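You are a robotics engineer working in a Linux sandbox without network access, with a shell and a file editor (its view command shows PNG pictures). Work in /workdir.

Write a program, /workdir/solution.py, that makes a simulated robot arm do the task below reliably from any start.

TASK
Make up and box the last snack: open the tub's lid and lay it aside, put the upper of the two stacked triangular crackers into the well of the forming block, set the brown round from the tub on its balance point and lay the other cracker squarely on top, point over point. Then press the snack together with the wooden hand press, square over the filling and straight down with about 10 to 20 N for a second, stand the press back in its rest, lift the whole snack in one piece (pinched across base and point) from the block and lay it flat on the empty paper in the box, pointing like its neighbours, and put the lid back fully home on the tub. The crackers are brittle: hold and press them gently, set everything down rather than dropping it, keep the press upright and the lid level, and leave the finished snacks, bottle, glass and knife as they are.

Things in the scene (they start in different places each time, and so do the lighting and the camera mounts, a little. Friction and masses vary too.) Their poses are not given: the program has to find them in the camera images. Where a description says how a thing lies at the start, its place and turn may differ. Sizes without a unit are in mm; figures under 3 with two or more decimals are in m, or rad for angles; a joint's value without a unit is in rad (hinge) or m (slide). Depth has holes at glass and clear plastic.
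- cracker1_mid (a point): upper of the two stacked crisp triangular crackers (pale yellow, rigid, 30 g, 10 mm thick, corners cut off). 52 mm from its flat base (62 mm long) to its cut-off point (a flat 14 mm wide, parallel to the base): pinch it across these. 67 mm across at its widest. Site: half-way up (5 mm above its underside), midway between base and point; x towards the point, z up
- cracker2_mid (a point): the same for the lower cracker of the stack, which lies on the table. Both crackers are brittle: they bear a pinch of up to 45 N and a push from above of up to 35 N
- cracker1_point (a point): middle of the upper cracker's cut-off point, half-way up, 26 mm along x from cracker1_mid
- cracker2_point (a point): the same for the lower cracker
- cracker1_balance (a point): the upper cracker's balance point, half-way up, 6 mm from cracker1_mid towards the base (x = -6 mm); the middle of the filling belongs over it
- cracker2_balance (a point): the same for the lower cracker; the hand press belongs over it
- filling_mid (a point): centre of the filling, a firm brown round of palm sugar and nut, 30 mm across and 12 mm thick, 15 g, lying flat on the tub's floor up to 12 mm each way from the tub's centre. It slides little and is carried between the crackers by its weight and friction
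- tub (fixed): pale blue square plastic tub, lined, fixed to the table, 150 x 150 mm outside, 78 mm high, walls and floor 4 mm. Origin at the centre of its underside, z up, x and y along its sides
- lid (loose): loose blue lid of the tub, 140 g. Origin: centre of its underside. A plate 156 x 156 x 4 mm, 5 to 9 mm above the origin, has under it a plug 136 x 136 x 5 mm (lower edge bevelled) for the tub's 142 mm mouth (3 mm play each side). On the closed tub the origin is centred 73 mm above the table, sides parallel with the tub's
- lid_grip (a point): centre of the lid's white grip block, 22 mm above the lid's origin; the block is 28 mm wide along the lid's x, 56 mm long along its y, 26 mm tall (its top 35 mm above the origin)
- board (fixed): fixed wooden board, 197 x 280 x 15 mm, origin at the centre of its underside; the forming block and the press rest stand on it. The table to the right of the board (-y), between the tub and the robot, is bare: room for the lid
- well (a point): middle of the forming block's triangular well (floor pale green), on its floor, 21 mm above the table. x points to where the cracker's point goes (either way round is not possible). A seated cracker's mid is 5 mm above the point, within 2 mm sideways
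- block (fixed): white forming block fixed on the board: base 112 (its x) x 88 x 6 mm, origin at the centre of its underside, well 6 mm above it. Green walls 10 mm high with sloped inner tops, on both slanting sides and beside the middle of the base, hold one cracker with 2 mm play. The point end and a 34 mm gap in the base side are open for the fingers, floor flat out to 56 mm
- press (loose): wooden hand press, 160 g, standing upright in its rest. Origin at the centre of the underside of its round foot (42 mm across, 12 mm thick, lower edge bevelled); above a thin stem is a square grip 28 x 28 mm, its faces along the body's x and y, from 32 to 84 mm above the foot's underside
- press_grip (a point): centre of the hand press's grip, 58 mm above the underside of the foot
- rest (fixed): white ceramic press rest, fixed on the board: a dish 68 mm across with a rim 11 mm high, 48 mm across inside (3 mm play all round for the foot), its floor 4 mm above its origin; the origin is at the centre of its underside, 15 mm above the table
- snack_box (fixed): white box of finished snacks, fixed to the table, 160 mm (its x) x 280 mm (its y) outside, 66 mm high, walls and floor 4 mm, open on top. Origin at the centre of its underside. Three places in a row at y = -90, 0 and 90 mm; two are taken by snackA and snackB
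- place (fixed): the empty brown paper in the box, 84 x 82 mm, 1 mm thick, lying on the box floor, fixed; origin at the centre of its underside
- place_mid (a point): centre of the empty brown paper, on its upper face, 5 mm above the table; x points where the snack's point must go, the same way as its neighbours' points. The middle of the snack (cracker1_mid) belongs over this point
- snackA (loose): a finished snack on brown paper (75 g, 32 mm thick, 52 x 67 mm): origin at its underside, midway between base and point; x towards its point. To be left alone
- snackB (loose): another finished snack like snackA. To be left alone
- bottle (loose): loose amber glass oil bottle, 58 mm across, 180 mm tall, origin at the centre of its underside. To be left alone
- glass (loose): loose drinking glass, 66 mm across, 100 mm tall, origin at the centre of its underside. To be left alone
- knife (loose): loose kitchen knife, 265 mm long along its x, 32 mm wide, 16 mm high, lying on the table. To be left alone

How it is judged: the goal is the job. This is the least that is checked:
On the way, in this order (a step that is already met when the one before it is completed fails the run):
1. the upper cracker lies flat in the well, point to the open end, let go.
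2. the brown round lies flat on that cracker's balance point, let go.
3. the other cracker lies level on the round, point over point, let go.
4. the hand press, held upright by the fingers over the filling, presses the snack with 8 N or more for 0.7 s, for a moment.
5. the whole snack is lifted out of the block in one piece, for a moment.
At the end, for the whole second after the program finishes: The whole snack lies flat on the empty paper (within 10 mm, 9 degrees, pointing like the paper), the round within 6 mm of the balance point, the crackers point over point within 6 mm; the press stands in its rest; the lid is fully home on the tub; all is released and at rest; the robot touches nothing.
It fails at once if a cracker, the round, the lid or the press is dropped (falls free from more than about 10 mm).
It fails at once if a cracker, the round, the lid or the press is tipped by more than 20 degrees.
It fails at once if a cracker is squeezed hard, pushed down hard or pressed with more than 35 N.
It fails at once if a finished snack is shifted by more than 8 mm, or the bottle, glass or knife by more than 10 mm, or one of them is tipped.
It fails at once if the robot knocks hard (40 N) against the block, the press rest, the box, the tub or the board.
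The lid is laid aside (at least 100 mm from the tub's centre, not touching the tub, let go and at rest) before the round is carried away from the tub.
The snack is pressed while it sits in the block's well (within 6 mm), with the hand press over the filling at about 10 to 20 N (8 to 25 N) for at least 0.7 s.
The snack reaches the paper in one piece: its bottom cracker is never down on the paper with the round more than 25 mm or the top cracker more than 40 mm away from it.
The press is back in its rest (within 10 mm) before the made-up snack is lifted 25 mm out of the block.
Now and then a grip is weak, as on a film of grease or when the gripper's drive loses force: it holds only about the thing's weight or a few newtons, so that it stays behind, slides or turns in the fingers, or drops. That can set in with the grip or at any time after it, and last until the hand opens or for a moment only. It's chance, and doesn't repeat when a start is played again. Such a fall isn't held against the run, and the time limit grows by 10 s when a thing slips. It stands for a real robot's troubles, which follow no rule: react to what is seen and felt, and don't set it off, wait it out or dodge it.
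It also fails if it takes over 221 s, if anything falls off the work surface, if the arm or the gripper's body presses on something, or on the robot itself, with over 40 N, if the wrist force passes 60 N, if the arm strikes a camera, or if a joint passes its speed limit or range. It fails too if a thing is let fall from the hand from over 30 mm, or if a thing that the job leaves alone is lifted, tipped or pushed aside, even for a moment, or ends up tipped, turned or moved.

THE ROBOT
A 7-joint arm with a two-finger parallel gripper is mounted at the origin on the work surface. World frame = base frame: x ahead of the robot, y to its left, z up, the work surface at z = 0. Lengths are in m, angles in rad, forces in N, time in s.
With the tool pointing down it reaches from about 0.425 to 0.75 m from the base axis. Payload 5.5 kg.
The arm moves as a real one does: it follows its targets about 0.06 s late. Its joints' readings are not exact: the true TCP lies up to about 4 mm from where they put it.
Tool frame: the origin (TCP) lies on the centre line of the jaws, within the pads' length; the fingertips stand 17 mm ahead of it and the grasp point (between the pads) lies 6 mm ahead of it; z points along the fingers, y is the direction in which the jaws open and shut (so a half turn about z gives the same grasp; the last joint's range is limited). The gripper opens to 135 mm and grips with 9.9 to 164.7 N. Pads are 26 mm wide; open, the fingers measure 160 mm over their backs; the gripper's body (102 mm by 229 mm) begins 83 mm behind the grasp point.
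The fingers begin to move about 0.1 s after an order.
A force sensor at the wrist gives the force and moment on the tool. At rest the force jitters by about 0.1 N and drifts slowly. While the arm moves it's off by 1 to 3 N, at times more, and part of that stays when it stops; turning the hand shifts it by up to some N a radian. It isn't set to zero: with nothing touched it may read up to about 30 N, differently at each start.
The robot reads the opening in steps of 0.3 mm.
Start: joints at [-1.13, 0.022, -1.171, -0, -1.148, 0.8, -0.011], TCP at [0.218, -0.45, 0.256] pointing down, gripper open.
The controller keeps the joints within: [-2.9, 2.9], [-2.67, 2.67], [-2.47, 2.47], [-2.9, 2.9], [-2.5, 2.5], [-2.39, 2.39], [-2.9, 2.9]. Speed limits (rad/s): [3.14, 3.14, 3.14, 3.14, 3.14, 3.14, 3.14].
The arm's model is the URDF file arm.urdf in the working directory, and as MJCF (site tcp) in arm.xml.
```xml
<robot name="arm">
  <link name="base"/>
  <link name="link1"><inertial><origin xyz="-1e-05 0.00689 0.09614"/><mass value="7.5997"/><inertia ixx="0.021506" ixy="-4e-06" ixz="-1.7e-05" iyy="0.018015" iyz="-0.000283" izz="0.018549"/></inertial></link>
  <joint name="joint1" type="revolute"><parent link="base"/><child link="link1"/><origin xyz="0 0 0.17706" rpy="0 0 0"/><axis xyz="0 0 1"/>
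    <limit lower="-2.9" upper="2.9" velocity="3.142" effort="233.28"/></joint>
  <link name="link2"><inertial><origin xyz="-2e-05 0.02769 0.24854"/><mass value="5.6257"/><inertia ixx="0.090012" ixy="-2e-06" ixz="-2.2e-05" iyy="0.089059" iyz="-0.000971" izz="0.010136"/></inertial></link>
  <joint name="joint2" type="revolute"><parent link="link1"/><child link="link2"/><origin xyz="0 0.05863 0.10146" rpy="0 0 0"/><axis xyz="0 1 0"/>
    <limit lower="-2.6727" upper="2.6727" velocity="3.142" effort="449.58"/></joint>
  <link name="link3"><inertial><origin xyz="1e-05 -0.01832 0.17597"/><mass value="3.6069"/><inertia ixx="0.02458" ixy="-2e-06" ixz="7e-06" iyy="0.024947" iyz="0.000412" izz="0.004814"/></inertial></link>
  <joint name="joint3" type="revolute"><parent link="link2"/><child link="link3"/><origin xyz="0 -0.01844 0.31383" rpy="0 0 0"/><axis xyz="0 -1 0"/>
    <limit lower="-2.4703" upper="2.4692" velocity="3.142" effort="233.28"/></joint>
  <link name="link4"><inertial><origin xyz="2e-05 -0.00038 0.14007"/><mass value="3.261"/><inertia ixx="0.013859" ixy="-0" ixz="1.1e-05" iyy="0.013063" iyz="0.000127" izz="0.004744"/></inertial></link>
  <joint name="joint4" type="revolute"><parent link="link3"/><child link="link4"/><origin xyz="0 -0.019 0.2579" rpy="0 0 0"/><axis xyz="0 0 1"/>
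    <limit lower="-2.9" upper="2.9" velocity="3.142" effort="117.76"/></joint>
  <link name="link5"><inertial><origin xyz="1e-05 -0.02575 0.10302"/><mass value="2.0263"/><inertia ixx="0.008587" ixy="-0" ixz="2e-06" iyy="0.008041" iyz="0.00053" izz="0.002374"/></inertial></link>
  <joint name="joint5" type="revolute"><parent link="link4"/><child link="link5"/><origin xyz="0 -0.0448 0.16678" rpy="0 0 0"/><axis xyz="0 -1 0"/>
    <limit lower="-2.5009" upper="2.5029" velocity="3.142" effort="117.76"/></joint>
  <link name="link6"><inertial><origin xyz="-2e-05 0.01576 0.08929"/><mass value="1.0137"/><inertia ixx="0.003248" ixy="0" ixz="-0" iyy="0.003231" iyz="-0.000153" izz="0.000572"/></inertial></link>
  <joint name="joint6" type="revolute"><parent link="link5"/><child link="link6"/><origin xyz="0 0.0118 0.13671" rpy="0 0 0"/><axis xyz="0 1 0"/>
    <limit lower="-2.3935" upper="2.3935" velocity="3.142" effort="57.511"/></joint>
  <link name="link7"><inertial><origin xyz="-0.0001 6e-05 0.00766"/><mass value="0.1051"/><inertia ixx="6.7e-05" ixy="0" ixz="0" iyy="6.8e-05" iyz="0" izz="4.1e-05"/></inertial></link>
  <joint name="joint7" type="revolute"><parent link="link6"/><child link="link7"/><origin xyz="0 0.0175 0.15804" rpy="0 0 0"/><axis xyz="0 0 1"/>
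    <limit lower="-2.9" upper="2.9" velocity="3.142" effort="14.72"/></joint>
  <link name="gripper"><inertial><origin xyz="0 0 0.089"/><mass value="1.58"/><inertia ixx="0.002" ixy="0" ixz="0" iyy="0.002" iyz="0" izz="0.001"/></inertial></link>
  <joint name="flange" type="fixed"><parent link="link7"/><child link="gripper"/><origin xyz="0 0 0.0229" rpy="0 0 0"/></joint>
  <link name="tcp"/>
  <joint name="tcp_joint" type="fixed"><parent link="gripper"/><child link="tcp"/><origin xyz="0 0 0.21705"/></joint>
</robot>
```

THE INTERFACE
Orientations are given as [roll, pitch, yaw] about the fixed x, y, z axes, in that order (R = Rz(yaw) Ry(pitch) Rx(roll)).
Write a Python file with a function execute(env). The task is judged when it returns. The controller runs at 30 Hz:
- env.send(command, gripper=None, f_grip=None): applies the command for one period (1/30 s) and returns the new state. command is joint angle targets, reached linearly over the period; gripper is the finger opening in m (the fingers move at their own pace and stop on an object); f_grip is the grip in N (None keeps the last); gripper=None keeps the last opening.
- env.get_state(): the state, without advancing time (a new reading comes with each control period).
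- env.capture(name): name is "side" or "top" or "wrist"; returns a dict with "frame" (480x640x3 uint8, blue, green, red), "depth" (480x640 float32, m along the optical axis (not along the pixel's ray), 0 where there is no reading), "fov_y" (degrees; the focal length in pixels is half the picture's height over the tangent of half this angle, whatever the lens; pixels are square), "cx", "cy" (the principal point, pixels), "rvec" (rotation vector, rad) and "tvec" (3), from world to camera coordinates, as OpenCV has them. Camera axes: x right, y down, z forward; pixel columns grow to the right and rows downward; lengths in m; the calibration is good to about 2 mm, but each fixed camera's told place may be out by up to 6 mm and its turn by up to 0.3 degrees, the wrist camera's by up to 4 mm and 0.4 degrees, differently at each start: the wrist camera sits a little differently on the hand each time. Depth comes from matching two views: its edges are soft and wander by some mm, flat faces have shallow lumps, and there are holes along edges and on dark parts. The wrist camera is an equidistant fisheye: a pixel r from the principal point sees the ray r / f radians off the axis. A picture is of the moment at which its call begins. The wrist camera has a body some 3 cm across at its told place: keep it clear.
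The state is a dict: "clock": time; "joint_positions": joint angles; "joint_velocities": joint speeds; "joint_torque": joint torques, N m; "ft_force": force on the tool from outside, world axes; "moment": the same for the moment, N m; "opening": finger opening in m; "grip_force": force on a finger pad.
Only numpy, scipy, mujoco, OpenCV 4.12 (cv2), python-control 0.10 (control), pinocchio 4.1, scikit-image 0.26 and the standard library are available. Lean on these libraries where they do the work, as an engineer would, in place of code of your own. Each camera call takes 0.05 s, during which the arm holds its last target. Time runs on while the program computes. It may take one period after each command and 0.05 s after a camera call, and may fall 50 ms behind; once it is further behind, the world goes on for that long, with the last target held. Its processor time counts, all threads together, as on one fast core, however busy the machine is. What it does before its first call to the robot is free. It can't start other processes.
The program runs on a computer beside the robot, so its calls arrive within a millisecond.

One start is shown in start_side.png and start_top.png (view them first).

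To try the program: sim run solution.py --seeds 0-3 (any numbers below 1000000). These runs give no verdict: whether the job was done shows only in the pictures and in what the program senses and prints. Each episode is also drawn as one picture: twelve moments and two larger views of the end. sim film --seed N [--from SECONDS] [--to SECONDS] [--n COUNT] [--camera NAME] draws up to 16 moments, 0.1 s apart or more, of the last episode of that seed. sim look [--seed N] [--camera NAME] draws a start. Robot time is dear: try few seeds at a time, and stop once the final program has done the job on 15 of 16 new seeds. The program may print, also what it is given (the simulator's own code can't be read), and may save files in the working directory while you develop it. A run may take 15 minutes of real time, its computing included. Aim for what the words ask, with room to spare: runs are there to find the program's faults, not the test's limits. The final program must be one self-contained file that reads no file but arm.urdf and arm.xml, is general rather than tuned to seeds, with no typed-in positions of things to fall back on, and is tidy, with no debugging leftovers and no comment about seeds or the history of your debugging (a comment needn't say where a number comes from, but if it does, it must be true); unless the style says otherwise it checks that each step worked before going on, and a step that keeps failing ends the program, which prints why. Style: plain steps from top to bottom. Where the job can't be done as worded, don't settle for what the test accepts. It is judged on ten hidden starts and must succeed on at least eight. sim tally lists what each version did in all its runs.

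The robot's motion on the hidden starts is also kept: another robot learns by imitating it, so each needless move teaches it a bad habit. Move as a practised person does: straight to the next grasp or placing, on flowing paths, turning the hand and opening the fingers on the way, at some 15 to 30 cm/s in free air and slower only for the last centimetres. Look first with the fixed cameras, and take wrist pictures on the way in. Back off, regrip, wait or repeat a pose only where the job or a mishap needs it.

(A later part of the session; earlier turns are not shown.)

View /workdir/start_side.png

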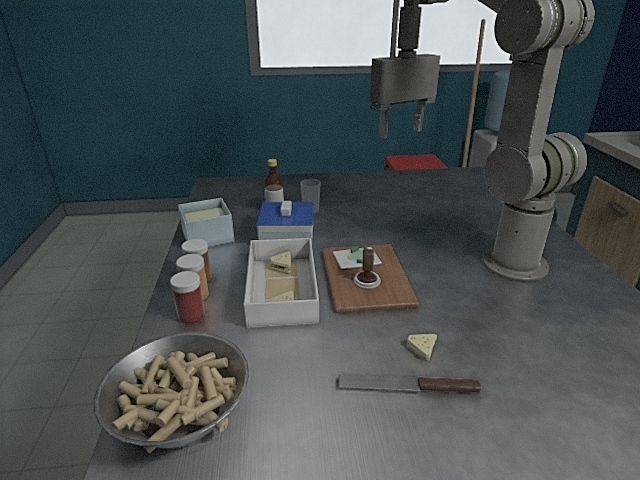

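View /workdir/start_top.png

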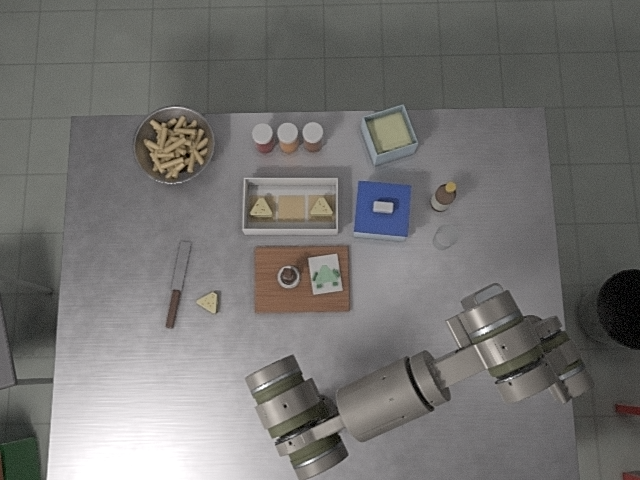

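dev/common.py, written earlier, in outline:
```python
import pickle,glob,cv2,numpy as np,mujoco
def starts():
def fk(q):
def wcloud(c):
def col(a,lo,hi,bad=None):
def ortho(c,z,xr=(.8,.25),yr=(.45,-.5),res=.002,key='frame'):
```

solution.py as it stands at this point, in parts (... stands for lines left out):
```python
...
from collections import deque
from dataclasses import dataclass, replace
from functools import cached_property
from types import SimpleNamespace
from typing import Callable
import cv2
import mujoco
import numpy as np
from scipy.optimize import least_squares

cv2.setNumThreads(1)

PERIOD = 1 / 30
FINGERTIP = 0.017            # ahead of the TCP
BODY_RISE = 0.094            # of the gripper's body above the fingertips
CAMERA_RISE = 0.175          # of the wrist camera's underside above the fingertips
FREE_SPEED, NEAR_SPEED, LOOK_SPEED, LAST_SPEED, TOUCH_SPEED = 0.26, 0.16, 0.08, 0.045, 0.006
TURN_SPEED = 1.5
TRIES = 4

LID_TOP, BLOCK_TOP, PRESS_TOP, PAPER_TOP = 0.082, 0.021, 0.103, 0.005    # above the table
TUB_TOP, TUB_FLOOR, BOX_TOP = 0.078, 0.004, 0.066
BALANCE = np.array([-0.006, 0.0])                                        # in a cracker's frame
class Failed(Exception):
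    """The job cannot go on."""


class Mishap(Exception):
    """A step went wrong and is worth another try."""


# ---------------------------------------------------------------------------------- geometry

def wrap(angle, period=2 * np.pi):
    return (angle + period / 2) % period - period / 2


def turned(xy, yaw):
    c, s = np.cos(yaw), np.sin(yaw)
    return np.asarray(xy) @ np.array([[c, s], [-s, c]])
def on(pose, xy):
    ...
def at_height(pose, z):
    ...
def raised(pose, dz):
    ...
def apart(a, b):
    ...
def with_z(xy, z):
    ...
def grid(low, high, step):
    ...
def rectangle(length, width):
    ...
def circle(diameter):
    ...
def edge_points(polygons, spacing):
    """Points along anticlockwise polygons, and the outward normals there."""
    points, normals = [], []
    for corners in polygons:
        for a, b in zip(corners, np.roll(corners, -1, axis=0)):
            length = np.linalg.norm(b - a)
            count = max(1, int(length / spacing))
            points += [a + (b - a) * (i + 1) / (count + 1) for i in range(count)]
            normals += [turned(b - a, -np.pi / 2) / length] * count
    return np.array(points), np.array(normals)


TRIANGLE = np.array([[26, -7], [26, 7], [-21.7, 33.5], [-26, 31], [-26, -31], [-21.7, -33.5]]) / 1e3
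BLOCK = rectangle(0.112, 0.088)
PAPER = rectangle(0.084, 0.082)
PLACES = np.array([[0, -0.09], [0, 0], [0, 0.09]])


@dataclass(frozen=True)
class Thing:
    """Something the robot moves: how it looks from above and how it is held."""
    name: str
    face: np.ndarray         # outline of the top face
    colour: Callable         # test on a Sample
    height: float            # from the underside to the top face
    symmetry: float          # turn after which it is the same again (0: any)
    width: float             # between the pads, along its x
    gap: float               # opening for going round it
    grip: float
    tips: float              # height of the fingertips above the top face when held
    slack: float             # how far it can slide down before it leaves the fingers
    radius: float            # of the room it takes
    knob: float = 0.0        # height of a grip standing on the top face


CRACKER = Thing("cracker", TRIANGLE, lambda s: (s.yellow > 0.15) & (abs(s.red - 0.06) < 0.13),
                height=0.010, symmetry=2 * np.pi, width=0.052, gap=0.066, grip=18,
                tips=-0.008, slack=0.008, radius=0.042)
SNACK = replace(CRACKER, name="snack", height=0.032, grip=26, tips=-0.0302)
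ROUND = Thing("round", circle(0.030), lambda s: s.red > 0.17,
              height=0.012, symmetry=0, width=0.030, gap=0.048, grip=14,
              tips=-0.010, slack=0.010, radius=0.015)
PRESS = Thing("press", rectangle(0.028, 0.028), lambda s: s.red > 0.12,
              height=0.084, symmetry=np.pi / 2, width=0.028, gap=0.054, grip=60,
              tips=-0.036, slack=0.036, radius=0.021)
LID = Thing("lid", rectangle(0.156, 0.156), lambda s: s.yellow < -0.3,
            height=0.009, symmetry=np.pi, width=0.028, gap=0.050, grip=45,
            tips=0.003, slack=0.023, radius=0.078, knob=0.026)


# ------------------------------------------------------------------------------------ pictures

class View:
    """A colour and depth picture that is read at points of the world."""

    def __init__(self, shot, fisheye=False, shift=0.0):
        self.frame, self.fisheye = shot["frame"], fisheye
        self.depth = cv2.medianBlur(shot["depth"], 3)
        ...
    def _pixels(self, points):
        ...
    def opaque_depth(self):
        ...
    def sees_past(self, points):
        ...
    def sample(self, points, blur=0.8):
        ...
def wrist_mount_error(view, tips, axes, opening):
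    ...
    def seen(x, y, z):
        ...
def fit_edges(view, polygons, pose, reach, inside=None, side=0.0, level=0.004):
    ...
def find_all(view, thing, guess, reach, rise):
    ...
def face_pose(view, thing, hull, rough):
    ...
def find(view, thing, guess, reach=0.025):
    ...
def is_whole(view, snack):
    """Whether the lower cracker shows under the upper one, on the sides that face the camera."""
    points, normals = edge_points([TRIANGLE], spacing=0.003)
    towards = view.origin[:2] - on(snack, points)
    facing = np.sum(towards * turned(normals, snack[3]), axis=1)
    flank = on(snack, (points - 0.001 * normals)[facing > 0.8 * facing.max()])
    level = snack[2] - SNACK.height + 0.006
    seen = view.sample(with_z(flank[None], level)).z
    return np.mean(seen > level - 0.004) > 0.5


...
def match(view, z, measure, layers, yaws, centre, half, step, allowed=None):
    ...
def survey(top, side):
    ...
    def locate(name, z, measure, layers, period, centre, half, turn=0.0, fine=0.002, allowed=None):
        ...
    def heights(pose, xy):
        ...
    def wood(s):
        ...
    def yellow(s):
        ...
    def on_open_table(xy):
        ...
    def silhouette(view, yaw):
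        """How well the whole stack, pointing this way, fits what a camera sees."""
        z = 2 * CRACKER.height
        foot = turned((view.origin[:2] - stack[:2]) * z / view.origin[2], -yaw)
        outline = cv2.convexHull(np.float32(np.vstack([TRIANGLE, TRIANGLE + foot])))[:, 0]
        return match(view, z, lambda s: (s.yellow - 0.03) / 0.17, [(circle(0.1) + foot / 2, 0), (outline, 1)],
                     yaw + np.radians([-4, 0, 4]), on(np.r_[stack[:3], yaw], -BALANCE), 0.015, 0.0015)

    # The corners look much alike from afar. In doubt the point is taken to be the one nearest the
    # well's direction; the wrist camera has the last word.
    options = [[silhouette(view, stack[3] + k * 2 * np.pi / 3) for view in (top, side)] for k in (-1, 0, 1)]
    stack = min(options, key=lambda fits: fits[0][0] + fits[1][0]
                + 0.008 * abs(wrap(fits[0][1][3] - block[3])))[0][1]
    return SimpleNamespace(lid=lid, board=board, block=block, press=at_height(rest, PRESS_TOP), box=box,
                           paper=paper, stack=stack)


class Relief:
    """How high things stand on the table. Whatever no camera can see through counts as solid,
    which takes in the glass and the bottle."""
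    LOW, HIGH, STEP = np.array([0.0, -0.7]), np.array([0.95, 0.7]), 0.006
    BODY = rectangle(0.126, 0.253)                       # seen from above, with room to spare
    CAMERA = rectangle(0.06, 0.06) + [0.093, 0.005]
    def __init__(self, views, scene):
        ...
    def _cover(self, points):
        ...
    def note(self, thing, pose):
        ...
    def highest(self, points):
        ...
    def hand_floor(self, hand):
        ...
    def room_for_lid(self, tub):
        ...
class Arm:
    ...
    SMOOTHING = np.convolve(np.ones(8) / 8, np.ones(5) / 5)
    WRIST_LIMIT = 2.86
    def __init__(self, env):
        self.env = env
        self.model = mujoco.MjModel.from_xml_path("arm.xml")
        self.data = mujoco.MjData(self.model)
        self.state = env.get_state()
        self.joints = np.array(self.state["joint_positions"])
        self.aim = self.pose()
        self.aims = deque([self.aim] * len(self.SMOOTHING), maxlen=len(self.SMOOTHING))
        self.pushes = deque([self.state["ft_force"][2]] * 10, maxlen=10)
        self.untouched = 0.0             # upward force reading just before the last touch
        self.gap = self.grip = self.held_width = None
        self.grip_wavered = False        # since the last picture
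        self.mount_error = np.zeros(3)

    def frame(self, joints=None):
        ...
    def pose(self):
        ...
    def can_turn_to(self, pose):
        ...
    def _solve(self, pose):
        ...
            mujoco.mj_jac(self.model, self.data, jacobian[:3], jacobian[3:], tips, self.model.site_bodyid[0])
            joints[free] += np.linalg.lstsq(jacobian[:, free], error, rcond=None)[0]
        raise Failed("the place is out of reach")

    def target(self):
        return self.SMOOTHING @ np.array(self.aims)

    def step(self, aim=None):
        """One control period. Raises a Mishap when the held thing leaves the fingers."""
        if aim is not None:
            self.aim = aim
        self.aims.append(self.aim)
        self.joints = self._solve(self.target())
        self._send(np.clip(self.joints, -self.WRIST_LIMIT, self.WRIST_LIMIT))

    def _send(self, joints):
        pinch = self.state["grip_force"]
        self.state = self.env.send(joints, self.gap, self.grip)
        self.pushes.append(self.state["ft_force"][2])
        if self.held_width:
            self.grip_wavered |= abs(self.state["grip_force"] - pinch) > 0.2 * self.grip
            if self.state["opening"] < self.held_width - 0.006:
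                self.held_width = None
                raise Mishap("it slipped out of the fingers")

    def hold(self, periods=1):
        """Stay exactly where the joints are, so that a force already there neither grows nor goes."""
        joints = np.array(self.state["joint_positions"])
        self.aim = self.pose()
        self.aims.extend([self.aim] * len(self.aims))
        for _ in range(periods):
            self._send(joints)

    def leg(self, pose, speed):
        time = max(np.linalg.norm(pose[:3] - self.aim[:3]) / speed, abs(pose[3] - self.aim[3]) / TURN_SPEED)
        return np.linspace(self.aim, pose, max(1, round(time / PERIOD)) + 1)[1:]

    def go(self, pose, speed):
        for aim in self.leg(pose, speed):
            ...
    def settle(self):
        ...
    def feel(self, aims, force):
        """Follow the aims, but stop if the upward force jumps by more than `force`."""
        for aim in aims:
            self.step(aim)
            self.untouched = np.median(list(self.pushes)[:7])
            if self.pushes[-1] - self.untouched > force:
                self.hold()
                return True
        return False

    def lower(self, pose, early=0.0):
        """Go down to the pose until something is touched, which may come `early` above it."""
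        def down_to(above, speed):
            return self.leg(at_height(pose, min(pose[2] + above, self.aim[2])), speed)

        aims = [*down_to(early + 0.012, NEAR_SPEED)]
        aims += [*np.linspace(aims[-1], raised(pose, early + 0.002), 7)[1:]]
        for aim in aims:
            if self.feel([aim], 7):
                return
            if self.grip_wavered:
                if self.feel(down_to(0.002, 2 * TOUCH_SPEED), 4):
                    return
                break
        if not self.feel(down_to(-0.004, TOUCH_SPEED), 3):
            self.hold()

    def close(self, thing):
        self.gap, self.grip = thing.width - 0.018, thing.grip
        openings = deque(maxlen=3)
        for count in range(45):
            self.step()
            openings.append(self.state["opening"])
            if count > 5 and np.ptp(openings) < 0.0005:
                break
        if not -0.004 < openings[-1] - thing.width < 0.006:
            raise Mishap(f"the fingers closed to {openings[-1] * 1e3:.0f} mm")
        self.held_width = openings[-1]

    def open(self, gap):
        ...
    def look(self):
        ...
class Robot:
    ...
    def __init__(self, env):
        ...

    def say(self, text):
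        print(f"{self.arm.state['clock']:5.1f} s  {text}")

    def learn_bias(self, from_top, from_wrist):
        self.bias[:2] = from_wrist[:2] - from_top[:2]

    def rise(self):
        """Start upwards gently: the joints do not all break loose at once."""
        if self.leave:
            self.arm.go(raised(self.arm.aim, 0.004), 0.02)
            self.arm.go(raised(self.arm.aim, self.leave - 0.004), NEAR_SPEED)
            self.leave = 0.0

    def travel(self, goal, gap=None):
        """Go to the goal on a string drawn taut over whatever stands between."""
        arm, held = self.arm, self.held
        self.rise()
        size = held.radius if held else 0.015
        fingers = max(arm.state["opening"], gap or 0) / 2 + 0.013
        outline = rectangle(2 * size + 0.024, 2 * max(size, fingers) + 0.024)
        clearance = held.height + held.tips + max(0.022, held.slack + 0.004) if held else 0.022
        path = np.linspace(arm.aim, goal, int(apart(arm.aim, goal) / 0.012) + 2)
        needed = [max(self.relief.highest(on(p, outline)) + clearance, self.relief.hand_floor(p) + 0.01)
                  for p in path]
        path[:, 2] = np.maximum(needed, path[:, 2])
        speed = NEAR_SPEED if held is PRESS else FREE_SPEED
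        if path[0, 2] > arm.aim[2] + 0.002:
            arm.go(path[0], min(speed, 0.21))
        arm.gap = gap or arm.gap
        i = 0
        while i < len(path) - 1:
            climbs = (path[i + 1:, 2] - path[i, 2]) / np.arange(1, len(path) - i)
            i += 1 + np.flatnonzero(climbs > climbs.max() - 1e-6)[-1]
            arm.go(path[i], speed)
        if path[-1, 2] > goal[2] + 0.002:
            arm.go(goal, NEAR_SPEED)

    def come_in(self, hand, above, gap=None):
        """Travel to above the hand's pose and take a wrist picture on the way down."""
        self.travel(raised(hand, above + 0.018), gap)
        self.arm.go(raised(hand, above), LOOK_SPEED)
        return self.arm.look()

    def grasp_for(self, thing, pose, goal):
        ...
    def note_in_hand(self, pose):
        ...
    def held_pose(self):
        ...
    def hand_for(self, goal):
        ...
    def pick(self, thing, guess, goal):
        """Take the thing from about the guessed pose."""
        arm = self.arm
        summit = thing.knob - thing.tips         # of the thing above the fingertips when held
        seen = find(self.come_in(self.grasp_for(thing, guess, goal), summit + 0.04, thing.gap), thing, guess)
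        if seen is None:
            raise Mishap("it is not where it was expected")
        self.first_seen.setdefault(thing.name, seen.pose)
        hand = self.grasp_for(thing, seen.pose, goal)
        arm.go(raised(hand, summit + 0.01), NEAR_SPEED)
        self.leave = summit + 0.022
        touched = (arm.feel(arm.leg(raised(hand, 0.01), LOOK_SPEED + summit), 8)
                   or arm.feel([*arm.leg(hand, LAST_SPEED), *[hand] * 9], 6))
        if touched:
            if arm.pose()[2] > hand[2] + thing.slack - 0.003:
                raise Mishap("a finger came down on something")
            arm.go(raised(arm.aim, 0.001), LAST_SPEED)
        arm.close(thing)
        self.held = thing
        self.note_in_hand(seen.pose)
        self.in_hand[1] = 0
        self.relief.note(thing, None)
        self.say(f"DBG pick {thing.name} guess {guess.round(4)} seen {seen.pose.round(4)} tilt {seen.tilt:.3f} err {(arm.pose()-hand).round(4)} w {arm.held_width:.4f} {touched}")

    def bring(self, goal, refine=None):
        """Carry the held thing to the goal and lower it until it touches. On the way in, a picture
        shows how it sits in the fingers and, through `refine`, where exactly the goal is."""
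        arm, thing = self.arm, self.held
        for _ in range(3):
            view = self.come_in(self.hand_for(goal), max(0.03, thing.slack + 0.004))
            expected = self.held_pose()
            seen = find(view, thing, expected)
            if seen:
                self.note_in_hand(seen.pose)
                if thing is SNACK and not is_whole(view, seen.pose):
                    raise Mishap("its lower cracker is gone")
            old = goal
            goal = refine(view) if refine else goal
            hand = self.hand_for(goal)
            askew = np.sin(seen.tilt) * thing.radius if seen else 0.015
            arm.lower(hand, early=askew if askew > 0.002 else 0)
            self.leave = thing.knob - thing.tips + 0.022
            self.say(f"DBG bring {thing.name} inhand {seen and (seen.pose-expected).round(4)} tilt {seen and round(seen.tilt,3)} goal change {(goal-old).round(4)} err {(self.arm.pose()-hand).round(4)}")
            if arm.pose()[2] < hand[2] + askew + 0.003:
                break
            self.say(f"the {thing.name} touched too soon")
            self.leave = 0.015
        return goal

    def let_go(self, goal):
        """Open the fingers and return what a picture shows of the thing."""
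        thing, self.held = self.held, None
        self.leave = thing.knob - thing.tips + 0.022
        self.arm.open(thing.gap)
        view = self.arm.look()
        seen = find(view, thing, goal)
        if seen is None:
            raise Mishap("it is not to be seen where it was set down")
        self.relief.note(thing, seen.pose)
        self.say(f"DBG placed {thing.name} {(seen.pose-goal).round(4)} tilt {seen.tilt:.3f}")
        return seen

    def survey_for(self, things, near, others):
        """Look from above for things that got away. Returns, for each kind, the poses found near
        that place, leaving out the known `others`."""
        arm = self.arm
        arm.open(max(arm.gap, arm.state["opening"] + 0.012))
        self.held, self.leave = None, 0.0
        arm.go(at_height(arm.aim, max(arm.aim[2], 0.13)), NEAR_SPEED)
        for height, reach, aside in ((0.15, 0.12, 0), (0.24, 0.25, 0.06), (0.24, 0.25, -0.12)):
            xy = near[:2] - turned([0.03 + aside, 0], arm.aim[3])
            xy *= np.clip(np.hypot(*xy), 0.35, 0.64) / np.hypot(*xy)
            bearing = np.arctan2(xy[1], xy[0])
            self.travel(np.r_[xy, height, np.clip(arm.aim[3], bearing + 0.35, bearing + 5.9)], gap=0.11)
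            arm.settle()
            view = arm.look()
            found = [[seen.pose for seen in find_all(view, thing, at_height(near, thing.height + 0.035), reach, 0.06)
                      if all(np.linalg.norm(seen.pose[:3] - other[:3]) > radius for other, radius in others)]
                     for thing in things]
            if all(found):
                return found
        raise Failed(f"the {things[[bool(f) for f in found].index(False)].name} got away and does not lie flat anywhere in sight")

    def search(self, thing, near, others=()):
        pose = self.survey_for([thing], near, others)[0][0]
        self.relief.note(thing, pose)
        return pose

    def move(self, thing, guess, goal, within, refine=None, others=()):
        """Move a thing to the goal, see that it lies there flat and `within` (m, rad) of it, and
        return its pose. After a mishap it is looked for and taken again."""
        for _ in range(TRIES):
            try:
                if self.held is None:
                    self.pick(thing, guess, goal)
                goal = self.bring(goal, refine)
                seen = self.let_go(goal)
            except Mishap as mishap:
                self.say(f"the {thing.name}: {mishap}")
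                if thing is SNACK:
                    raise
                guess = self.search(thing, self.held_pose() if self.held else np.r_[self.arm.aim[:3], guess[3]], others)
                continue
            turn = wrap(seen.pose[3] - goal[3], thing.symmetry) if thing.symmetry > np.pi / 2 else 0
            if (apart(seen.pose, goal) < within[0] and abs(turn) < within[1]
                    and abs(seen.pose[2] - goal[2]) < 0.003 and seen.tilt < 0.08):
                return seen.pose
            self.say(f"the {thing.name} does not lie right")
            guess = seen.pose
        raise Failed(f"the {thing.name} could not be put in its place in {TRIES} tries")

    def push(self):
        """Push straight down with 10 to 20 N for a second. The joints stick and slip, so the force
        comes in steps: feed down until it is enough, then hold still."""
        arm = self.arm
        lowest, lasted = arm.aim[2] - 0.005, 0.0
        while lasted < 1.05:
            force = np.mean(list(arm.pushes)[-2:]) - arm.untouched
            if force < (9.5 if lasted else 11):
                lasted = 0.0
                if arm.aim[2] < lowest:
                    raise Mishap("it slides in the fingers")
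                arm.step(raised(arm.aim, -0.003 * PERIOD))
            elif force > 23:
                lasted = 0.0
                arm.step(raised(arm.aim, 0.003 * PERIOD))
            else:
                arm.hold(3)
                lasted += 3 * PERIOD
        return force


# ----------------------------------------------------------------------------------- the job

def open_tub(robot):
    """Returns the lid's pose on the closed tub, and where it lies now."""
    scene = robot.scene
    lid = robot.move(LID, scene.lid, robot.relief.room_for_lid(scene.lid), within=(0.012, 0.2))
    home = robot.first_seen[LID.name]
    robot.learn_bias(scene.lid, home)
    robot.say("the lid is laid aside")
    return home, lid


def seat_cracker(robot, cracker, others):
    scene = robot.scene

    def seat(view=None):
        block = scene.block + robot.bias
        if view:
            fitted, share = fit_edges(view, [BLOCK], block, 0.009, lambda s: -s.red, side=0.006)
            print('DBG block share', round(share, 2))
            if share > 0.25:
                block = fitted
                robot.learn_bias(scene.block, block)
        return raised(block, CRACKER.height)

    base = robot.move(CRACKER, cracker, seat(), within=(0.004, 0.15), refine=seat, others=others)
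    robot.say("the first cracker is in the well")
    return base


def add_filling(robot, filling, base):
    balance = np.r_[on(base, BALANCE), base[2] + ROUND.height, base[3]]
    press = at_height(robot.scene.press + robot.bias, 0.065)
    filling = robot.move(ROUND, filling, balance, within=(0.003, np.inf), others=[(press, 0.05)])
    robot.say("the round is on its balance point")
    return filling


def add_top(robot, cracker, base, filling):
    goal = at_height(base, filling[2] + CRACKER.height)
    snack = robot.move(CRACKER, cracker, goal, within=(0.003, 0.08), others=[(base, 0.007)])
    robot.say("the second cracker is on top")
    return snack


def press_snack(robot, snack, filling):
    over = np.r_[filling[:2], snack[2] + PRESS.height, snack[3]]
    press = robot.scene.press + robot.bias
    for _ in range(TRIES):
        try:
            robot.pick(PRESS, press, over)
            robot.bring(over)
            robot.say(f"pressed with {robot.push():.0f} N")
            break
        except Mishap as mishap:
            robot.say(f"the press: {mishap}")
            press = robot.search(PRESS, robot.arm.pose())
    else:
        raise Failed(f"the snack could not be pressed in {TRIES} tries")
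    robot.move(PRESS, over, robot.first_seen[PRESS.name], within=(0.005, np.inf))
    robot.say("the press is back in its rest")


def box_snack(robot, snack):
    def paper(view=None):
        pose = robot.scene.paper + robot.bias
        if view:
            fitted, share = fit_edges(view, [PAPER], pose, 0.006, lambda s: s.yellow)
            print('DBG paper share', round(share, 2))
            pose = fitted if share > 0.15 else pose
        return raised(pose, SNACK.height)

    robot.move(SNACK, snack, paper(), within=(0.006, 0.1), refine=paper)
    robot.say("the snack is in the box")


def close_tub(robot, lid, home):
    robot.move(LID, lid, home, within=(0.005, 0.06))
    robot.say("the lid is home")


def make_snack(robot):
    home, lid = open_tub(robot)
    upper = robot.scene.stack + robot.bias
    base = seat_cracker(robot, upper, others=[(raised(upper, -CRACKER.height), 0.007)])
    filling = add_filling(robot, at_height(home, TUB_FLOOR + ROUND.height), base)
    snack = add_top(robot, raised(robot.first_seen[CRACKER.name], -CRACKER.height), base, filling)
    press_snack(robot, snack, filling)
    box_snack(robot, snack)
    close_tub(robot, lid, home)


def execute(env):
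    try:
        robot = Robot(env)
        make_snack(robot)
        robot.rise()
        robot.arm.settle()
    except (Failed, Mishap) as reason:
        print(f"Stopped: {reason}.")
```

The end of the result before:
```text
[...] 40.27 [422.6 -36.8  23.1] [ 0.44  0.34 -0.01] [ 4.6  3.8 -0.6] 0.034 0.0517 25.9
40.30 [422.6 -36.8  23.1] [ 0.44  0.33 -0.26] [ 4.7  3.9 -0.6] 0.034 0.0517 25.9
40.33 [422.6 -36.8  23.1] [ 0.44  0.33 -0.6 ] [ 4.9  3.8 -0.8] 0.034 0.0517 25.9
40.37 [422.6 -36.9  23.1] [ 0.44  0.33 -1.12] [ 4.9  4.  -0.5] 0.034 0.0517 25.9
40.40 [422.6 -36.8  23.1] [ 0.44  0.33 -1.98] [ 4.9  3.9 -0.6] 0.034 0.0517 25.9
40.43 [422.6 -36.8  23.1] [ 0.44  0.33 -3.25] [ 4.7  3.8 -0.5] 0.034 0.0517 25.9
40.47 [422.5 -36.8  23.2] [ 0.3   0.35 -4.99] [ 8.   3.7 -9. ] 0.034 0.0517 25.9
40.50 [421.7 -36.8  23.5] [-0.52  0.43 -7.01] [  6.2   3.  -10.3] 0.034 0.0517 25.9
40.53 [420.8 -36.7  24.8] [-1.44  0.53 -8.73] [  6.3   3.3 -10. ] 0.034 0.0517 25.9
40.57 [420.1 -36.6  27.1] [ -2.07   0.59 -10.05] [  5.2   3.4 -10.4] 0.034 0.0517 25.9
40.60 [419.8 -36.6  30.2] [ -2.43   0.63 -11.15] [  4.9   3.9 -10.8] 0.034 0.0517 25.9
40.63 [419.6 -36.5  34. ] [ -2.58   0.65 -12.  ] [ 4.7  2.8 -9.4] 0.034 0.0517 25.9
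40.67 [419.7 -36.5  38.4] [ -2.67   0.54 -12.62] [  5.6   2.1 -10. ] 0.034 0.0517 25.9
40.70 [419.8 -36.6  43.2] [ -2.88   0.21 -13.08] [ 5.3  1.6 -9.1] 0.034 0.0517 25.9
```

```bash
cd /workdir; python - <<'E'
s=open('solution.py').read()
def rep(a,b,n=1):
    global s
    assert s.count(a)>=1,a
    s=s.replace(a,b)
def span(a,b,new):
    global s
    i=s.index(a);j=s.index(b,i) if b else len(s);s=s[:i]+new+s[j:]

span('    flank = on(snack','\n\n# ----------','''    flank = on(snack, points[facing > 0.8 * facing.max()])
    level = snack[2] - SNACK.height + CRACKER.height
    seen = view.sample(with_z(flank[None], level - 0.001))
    return np.mean(CRACKER.colour(seen) & (abs(seen.z - level + 0.003) < 0.009)) > 0.5
''')
rep('''        self.pushes = deque([self.state["ft_force"][2]] * 10, maxlen=10)
''','''        self.pushes = deque([self.state["ft_force"][2]] * 13, maxlen=13)
        self.trim = np.zeros(7)          # added to the solved joints; fades as the hand moves on
''')
span('    def step(self','    def leg(self','''    def step(self, aim=None):
        """One control period. Raises a Mishap when the held thing leaves the fingers."""
        before, pinch = self.target(), self.state["grip_force"]
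        self.aim = self.aim if aim is None else aim
        self.aims.append(self.aim)
        self.joints = self._solve(self.target())
        self.trim *= np.exp(-np.linalg.norm(self.target()[:3] - before[:3]) / 0.02)
        command = np.clip(self.joints + self.trim, -self.WRIST_LIMIT, self.WRIST_LIMIT)
        self.state = self.env.send(command, self.gap, self.grip)
        self.pushes.append(self.state["ft_force"][2])
        if self.held_width:
            self.grip_wavered |= abs(self.state["grip_force"] - pinch) > 0.2 * self.grip
            if self.state["opening"] < self.held_width - 0.006:
                self.held_width = None
                raise Mishap("it slipped out of the fingers")

    def grip_is_weak(self):
        return bool(self.held_width) and self.state["grip_force"] < 0.4 * self.grip

    def halt(self):
        """Stay exactly where the joints are, so that a force already there neither grows nor goes."""
        self.aim = self.pose()
        self.aims.extend([self.aim] * len(self.aims))
        self.trim = self.state["joint_positions"] - self._solve(self.aim)
        self.step()

''')
span('    def lower(self','    def close(self','''    def lower(self, pose, early=0.0, force=3.0):
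        """Go down to the pose until something is touched, which may come `early` above it."""
        def down_to(above, speed):
            return self.leg(at_height(pose, min(pose[2] + above, self.aim[2])), speed)

        for above, speed in ((0.012, LOOK_SPEED), (0.002, LAST_SPEED)):
            for aim in down_to(early + above, speed):
                if self.grip_wavered:
                    break
                if self.feel([aim], 7):
                    return
        if self.grip_wavered:            # the thing may have slid down since it was last seen
            if self.feel(down_to(0.002, 2 * TOUCH_SPEED), 4):
                return
        if not self.feel(down_to(-0.004, TOUCH_SPEED), force):
            self.halt()

''')
rep("self.hold()","self.halt()")
rep("0.26, 0.16, 0.08, 0.045, 0.006","0.26, 0.16, 0.10, 0.045, 0.006")
rep("above + 0.018), gap)","above + 0.024), gap)")
span('    def rise(self','    def travel(self','''    def rise(self):
        """Leave straight upwards, gently at first because the joints do not all break loose at once.
        If the grip goes weak on the way, the thing is set back down and gripped anew."""
        arm = self.arm
        for _ in range(TRIES):
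            if not self.leave:
                return
            start, height, self.leave = arm.aim, self.leave, 0.0
            for dz, speed in ((0.004, 0.02), (height, NEAR_SPEED)):
                for aim in arm.leg(raised(start, dz), speed):
                    if not arm.grip_is_weak():
                        arm.step(aim)
            if arm.grip_is_weak():
                self.say(f"the grip on the {self.held.name} is weak")
                arm.halt()
                arm.feel([*arm.leg(start, LAST_SPEED), *[start] * 9], 4)
                self.regrip()

''')
span('        arm = self.arm\n        summit','    def bring(self','''        look_from = thing.summit + 0.04
        seen = find(self.come_in(self.grasp_for(thing, guess, goal), look_from, thing.gap), thing, guess)
        if seen is None:
            raise Mishap("it is not where it was expected")
        self.first_seen.setdefault(thing.name, seen.pose)
        hand = self.grasp_for(thing, seen.pose, goal)
        if abs(hand[3] - self.arm.aim[3]) > 0.7:
            self.arm.go(at_height(hand, self.arm.aim[2]), NEAR_SPEED)
        self.arm.go(raised(hand, thing.summit + 0.012), LOOK_SPEED)
        self.take(thing, seen.pose, hand)
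        self.say(f"DBG pick {thing.name} seen-guess {(seen.pose-guess).round(4)} tilt {seen.tilt:.3f} err {(self.arm.pose()-hand).round(4)} w {self.arm.held_width:.4f}")

    def take(self, thing, pose, hand):
        """Lower the open fingers round the thing and close them."""
        arm = self.arm
        self.leave = thing.summit + 0.022
        if (arm.feel(arm.leg(at_height(hand, min(hand[2] + 0.01, arm.aim[2])), LOOK_SPEED), 8)
                or arm.feel([*arm.leg(hand, LAST_SPEED), *[hand] * 9], 6)):
            if arm.pose()[2] > hand[2] + thing.slack - 0.003:
                raise Mishap("a finger came down on something")
            arm.go(raised(arm.aim, 0.001), LAST_SPEED)
        arm.close(thing)
        self.held = thing
        self.note_in_hand(pose)
        self.in_hand[1] = 0
        self.relief.note(thing, None)

    def regrip(self):
        """Let go of the held thing where it stands and take it again."""
        thing, pose = self.held, self.held_pose()
        pose = self.let_go(pose).pose
        self.take(thing, pose, self.grasp_for(thing, pose, pose))

''')
rep('''    knob: float = 0.0        # height of a grip standing on the top face
''','''    knob: float = 0.0        # height of a grip standing on the top face

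    @property
    def summit(self):
        """Height of its highest point above the fingertips when held."""
        return self.knob - self.tips
''')
rep("thing.knob - thing.tips + 0.022","thing.summit + 0.022")
rep("def bring(self, goal, refine=None):","def bring(self, goal, refine=None, force=3.0):")
rep("arm.lower(hand, early=askew if askew > 0.002 else 0)","arm.lower(hand, askew if askew > 0.002 else 0, force)")
span('    def survey_for(self','    def move(self','''    def search(self, thing, places, others=()):
        """Open the hand and look for a thing that got away, first from where the hand is and then
        from above the given places. `others` are (pose, radius) of things that look like it."""
        arm = self.arm
        self.held, self.leave = None, 0.0
        arm.open(max(thing.gap, arm.state["opening"] + 0.008))
        vantages = [(None, 0, 0.1)] + [(place, height, reach) for height, reach in ((0.16, 0.12), (0.25, 0.25))
                                       for place in places]
        for place, height, reach in vantages:
            if place is not None:
                arm.go(at_height(arm.aim, max(arm.aim[2], 0.16)), NEAR_SPEED)
                xy = place[:2] - turned([0.2 * reach, 0], arm.aim[3])
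                xy *= np.clip(np.hypot(*xy), 0.35, 0.64) / np.hypot(*xy)
                bearing = np.arctan2(xy[1], xy[0])
                self.travel(np.r_[xy, height, np.clip(arm.aim[3], bearing + 0.35, bearing + 5.9)], gap=0.12)
            arm.settle()
            view = arm.look()
            middle = np.r_[(places[0] if place is None else place)[:2], thing.height + 0.035, places[0][3]]
            for seen in find_all(view, thing, middle, reach, rise=0.06):
                if all(np.linalg.norm(seen.pose[:3] - other[:3]) > radius for other, radius in others):
                    self.relief.note(thing, seen.pose)
                    seen.view = view
                    self.say(f"DBG found {seen.pose.round(4)} {seen.tilt:.2f} from {height}")
                    return seen
        raise Failed(f"the {thing.name} got away and does not lie flat anywhere in sight")

    def whereabouts(self, last_seen):
        """Where to look for the thing after a mishap."""
        return self.held_pose() if self.held else np.r_[self.arm.pose()[:3], last_seen[3]]

''')
rep("guess = self.search(thing, self.held_pose() if self.held else np.r_[self.arm.aim[:3], guess[3]], others)","guess = self.search(thing, [self.whereabouts(guess)], others).pose")
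span('    def push(self','\n\n# ----------','''    def push(self):
        """Keep up a downward push of 10 to 20 N for a second; returns the force."""
        arm = self.arm
        lowest, lasted = arm.aim[2] - 0.005, 0.0
        for _ in range(round(8 / PERIOD)):
            force = np.mean(list(arm.pushes)[-2:]) - arm.untouched
            if 10.5 < force < 21 or (lasted and 9.5 < force < 22):
                if lasted:
                    arm.step()
                else:
                    arm.halt()
                lasted += PERIOD
                if lasted > 1.0:
                    return force
            elif arm.grip_is_weak() or arm.aim[2] < lowest:
                self.say("the press slides in the fingers")
                self.regrip()
                lowest, lasted = arm.aim[2] - 0.005, 0.0
            else:
                lasted = 0.0
                arm.step(raised(arm.aim, np.sign(force - 15) * 0.004 * PERIOD))
        raise Mishap("the force would not stay at 10 to 20 N")
''')
rep("robot.bring(over)\n","robot.bring(over, force=8.5)\n")
rep("press = robot.search(PRESS, robot.arm.pose())","press = robot.search(PRESS, [robot.whereabouts(press)]).pose")
span('def add_filling','def add_top','''def add_filling(robot, filling, base):
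    balance = np.r_[on(base, BALANCE), base[2] + ROUND.height, base[3]]
    filling = robot.move(ROUND, filling, balance, within=(0.003, np.inf), others=like_the_round(robot))
    robot.say("the round is on its balance point")
    return filling


''')
rep('def open_tub','''def like_the_round(robot):
    """The press, whose brown foot and top could be taken for the round."""
    press = robot.scene.press + robot.bias
    return [(press, 0.025), (at_height(press, 0.03), 0.025)]


def like_a_cracker(robot, *crackers):
    """The finished snacks and the given crackers, which are not to be taken for a lost one."""
    return ([(snack + robot.bias, 0.025) for snack in robot.scene.snacks]
            + [(cracker, 0.007) for cracker in crackers])


def open_tub''')
rep("def seat_cracker(robot, cracker, others):","def seat_cracker(robot, cracker, other):")
rep("refine=seat, others=others)","refine=seat,\n                      others=like_a_cracker(robot, other))")
rep("others=[(base, 0.007)]","others=like_a_cracker(robot, base)")
rep("paper=paper, stack=stack)","paper=paper, snacks=[np.r_[on(box, place), snack_tops[2:]] for place in taken], stack=stack)")
span('    robot.move(SNACK, snack, paper()','def close_tub','''    for _ in range(TRIES):
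        try:
            robot.move(SNACK, snack, paper(), within=(0.006, 0.1), refine=paper)
            robot.say("the snack is in the box")
            return
        except Mishap:
            snack = recover_snack(robot, snack, spare)
    raise Failed(f"the snack could not be brought to the box in {TRIES} tries")


def recover_snack(robot, snack, spare):
    """Find the snack after a mishap. If it came apart, lay its upper cracker at the `spare` place
    and make it up again."""
    places = [robot.whereabouts(snack), snack]
    if robot.arm.held_width:
        robot.held, upper = CRACKER, snack
    else:
        seen = robot.search(SNACK, places, like_a_cracker(robot))
        if is_whole(seen.view, seen.pose):
            return seen.pose
        upper = seen.pose
    robot.say("the snack came apart")
    upper = robot.move(CRACKER, upper, spare, within=(0.01, 0.3), others=like_a_cracker(robot))
    base = robot.search(CRACKER, places, like_a_cracker(robot, upper)).pose
    base = seat_cracker(robot, base, upper)
    filling = add_filling(robot, robot.search(ROUND, [base] + places, like_the_round(robot)).pose, base)
    snack = add_top(robot, upper, base, filling)
    press_snack(robot, snack, filling)
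    return snack


''')
rep("def box_snack(robot, snack):","def box_snack(robot, snack, spare):")
span('def make_snack','def execute','''def make_snack(robot):
    home, lid = open_tub(robot)
    upper = robot.scene.stack + robot.bias
    base = seat_cracker(robot, upper, other=raised(upper, -CRACKER.height))
    filling = add_filling(robot, at_height(home, TUB_FLOOR + ROUND.height), base)
    lower = raised(robot.first_seen[CRACKER.name], -CRACKER.height)
    snack = add_top(robot, lower, base, filling)
    press_snack(robot, snack, filling)
    box_snack(robot, snack, spare=lower)
    close_tub(robot, lid, home)


''')
span('        for _ in range(TRIES):\n            try:\n                if self.held is None','    def push(self','''        def lies_right(pose):
            turn = wrap(pose[3] - goal[3], thing.symmetry) if thing.symmetry > np.pi / 2 else 0
            return apart(pose, goal) < within[0] and abs(turn) < within[1] and abs(pose[2] - goal[2]) < 0.003

        if self.held is None and lies_right(guess):
            return guess
        for _ in range(TRIES):
            try:
                if self.held is None:
                    self.pick(thing, guess, goal)
                goal = self.bring(goal, refine)
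                seen = self.let_go(goal)
            except Mishap as mishap:
                self.say(f"the {thing.name}: {mishap}")
                if thing is SNACK:
                    raise
                seen = self.search(thing, [self.whereabouts(guess)], others)
            if lies_right(seen.pose) and seen.tilt < (0.12 if thing is PRESS else 0.07):
                return seen.pose
            self.say(f"the {thing.name} has to be taken again")
            guess = seen.pose
        raise Failed(f"the {thing.name} could not be put in its place in {TRIES} tries")

''')
open('solution.py','w').write(s)
E
cat > dev/t4.py <<'E'
import sys,time;sys.path.insert(0,'/workdir')
from common import *
import solution as S
for f in sorted(glob.glob('data/run_223*')):
  steps,caps=pickle.load(open(f,'rb'));o=[]
  n,s,c=caps[2];p,R=fk(s['joint_positions']);e=S.wrist_mount_error(S.View(c,True),p+.017*R[:,2],R,.135)
  for n,s,c in caps[3:]:
    if not .05<s['opening']<.07: continue
    p,R=fk(s['joint_positions']);v=S.View(c,True,R@e);tip=p+.017*R[:,2]
    r=S.find_all(v,S.CRACKER,np.r_[tip[:2],tip[2],0],.02,.08)
    if r:o.append((round(s['clock']),round(r[0].pose[2]*1e3),bool(S.is_whole(v,r[0].pose))))
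  print(o)
E
python dev/t4.py
```

```text
[(10, 20, False), (13, 85, False), (14, 31, False), (23, 10, False), (26, 104, False), (28, 53, True), (39, 53, True), (43, 92, False)]
[(10, 20, False), (13, 20, False), (17, 84, False), (18, 31, False), (26, 10, False), (30, 106, False), (31, 53, False), (42, 54, True), (46, 92, False)]
[(9, 21, False), (13, 86, False), (14, 31, False), (22, 11, False), (26, 108, False), (27, 53, False), (38, 54, True), (42, 92, False)]
[(13, 20, False), (15, 76, False), (16, 31, False), (26, 10, False), (28, 97, False), (29, 53, True), (41, 53, False), (44, 87, True), (46, 37, True)]
```

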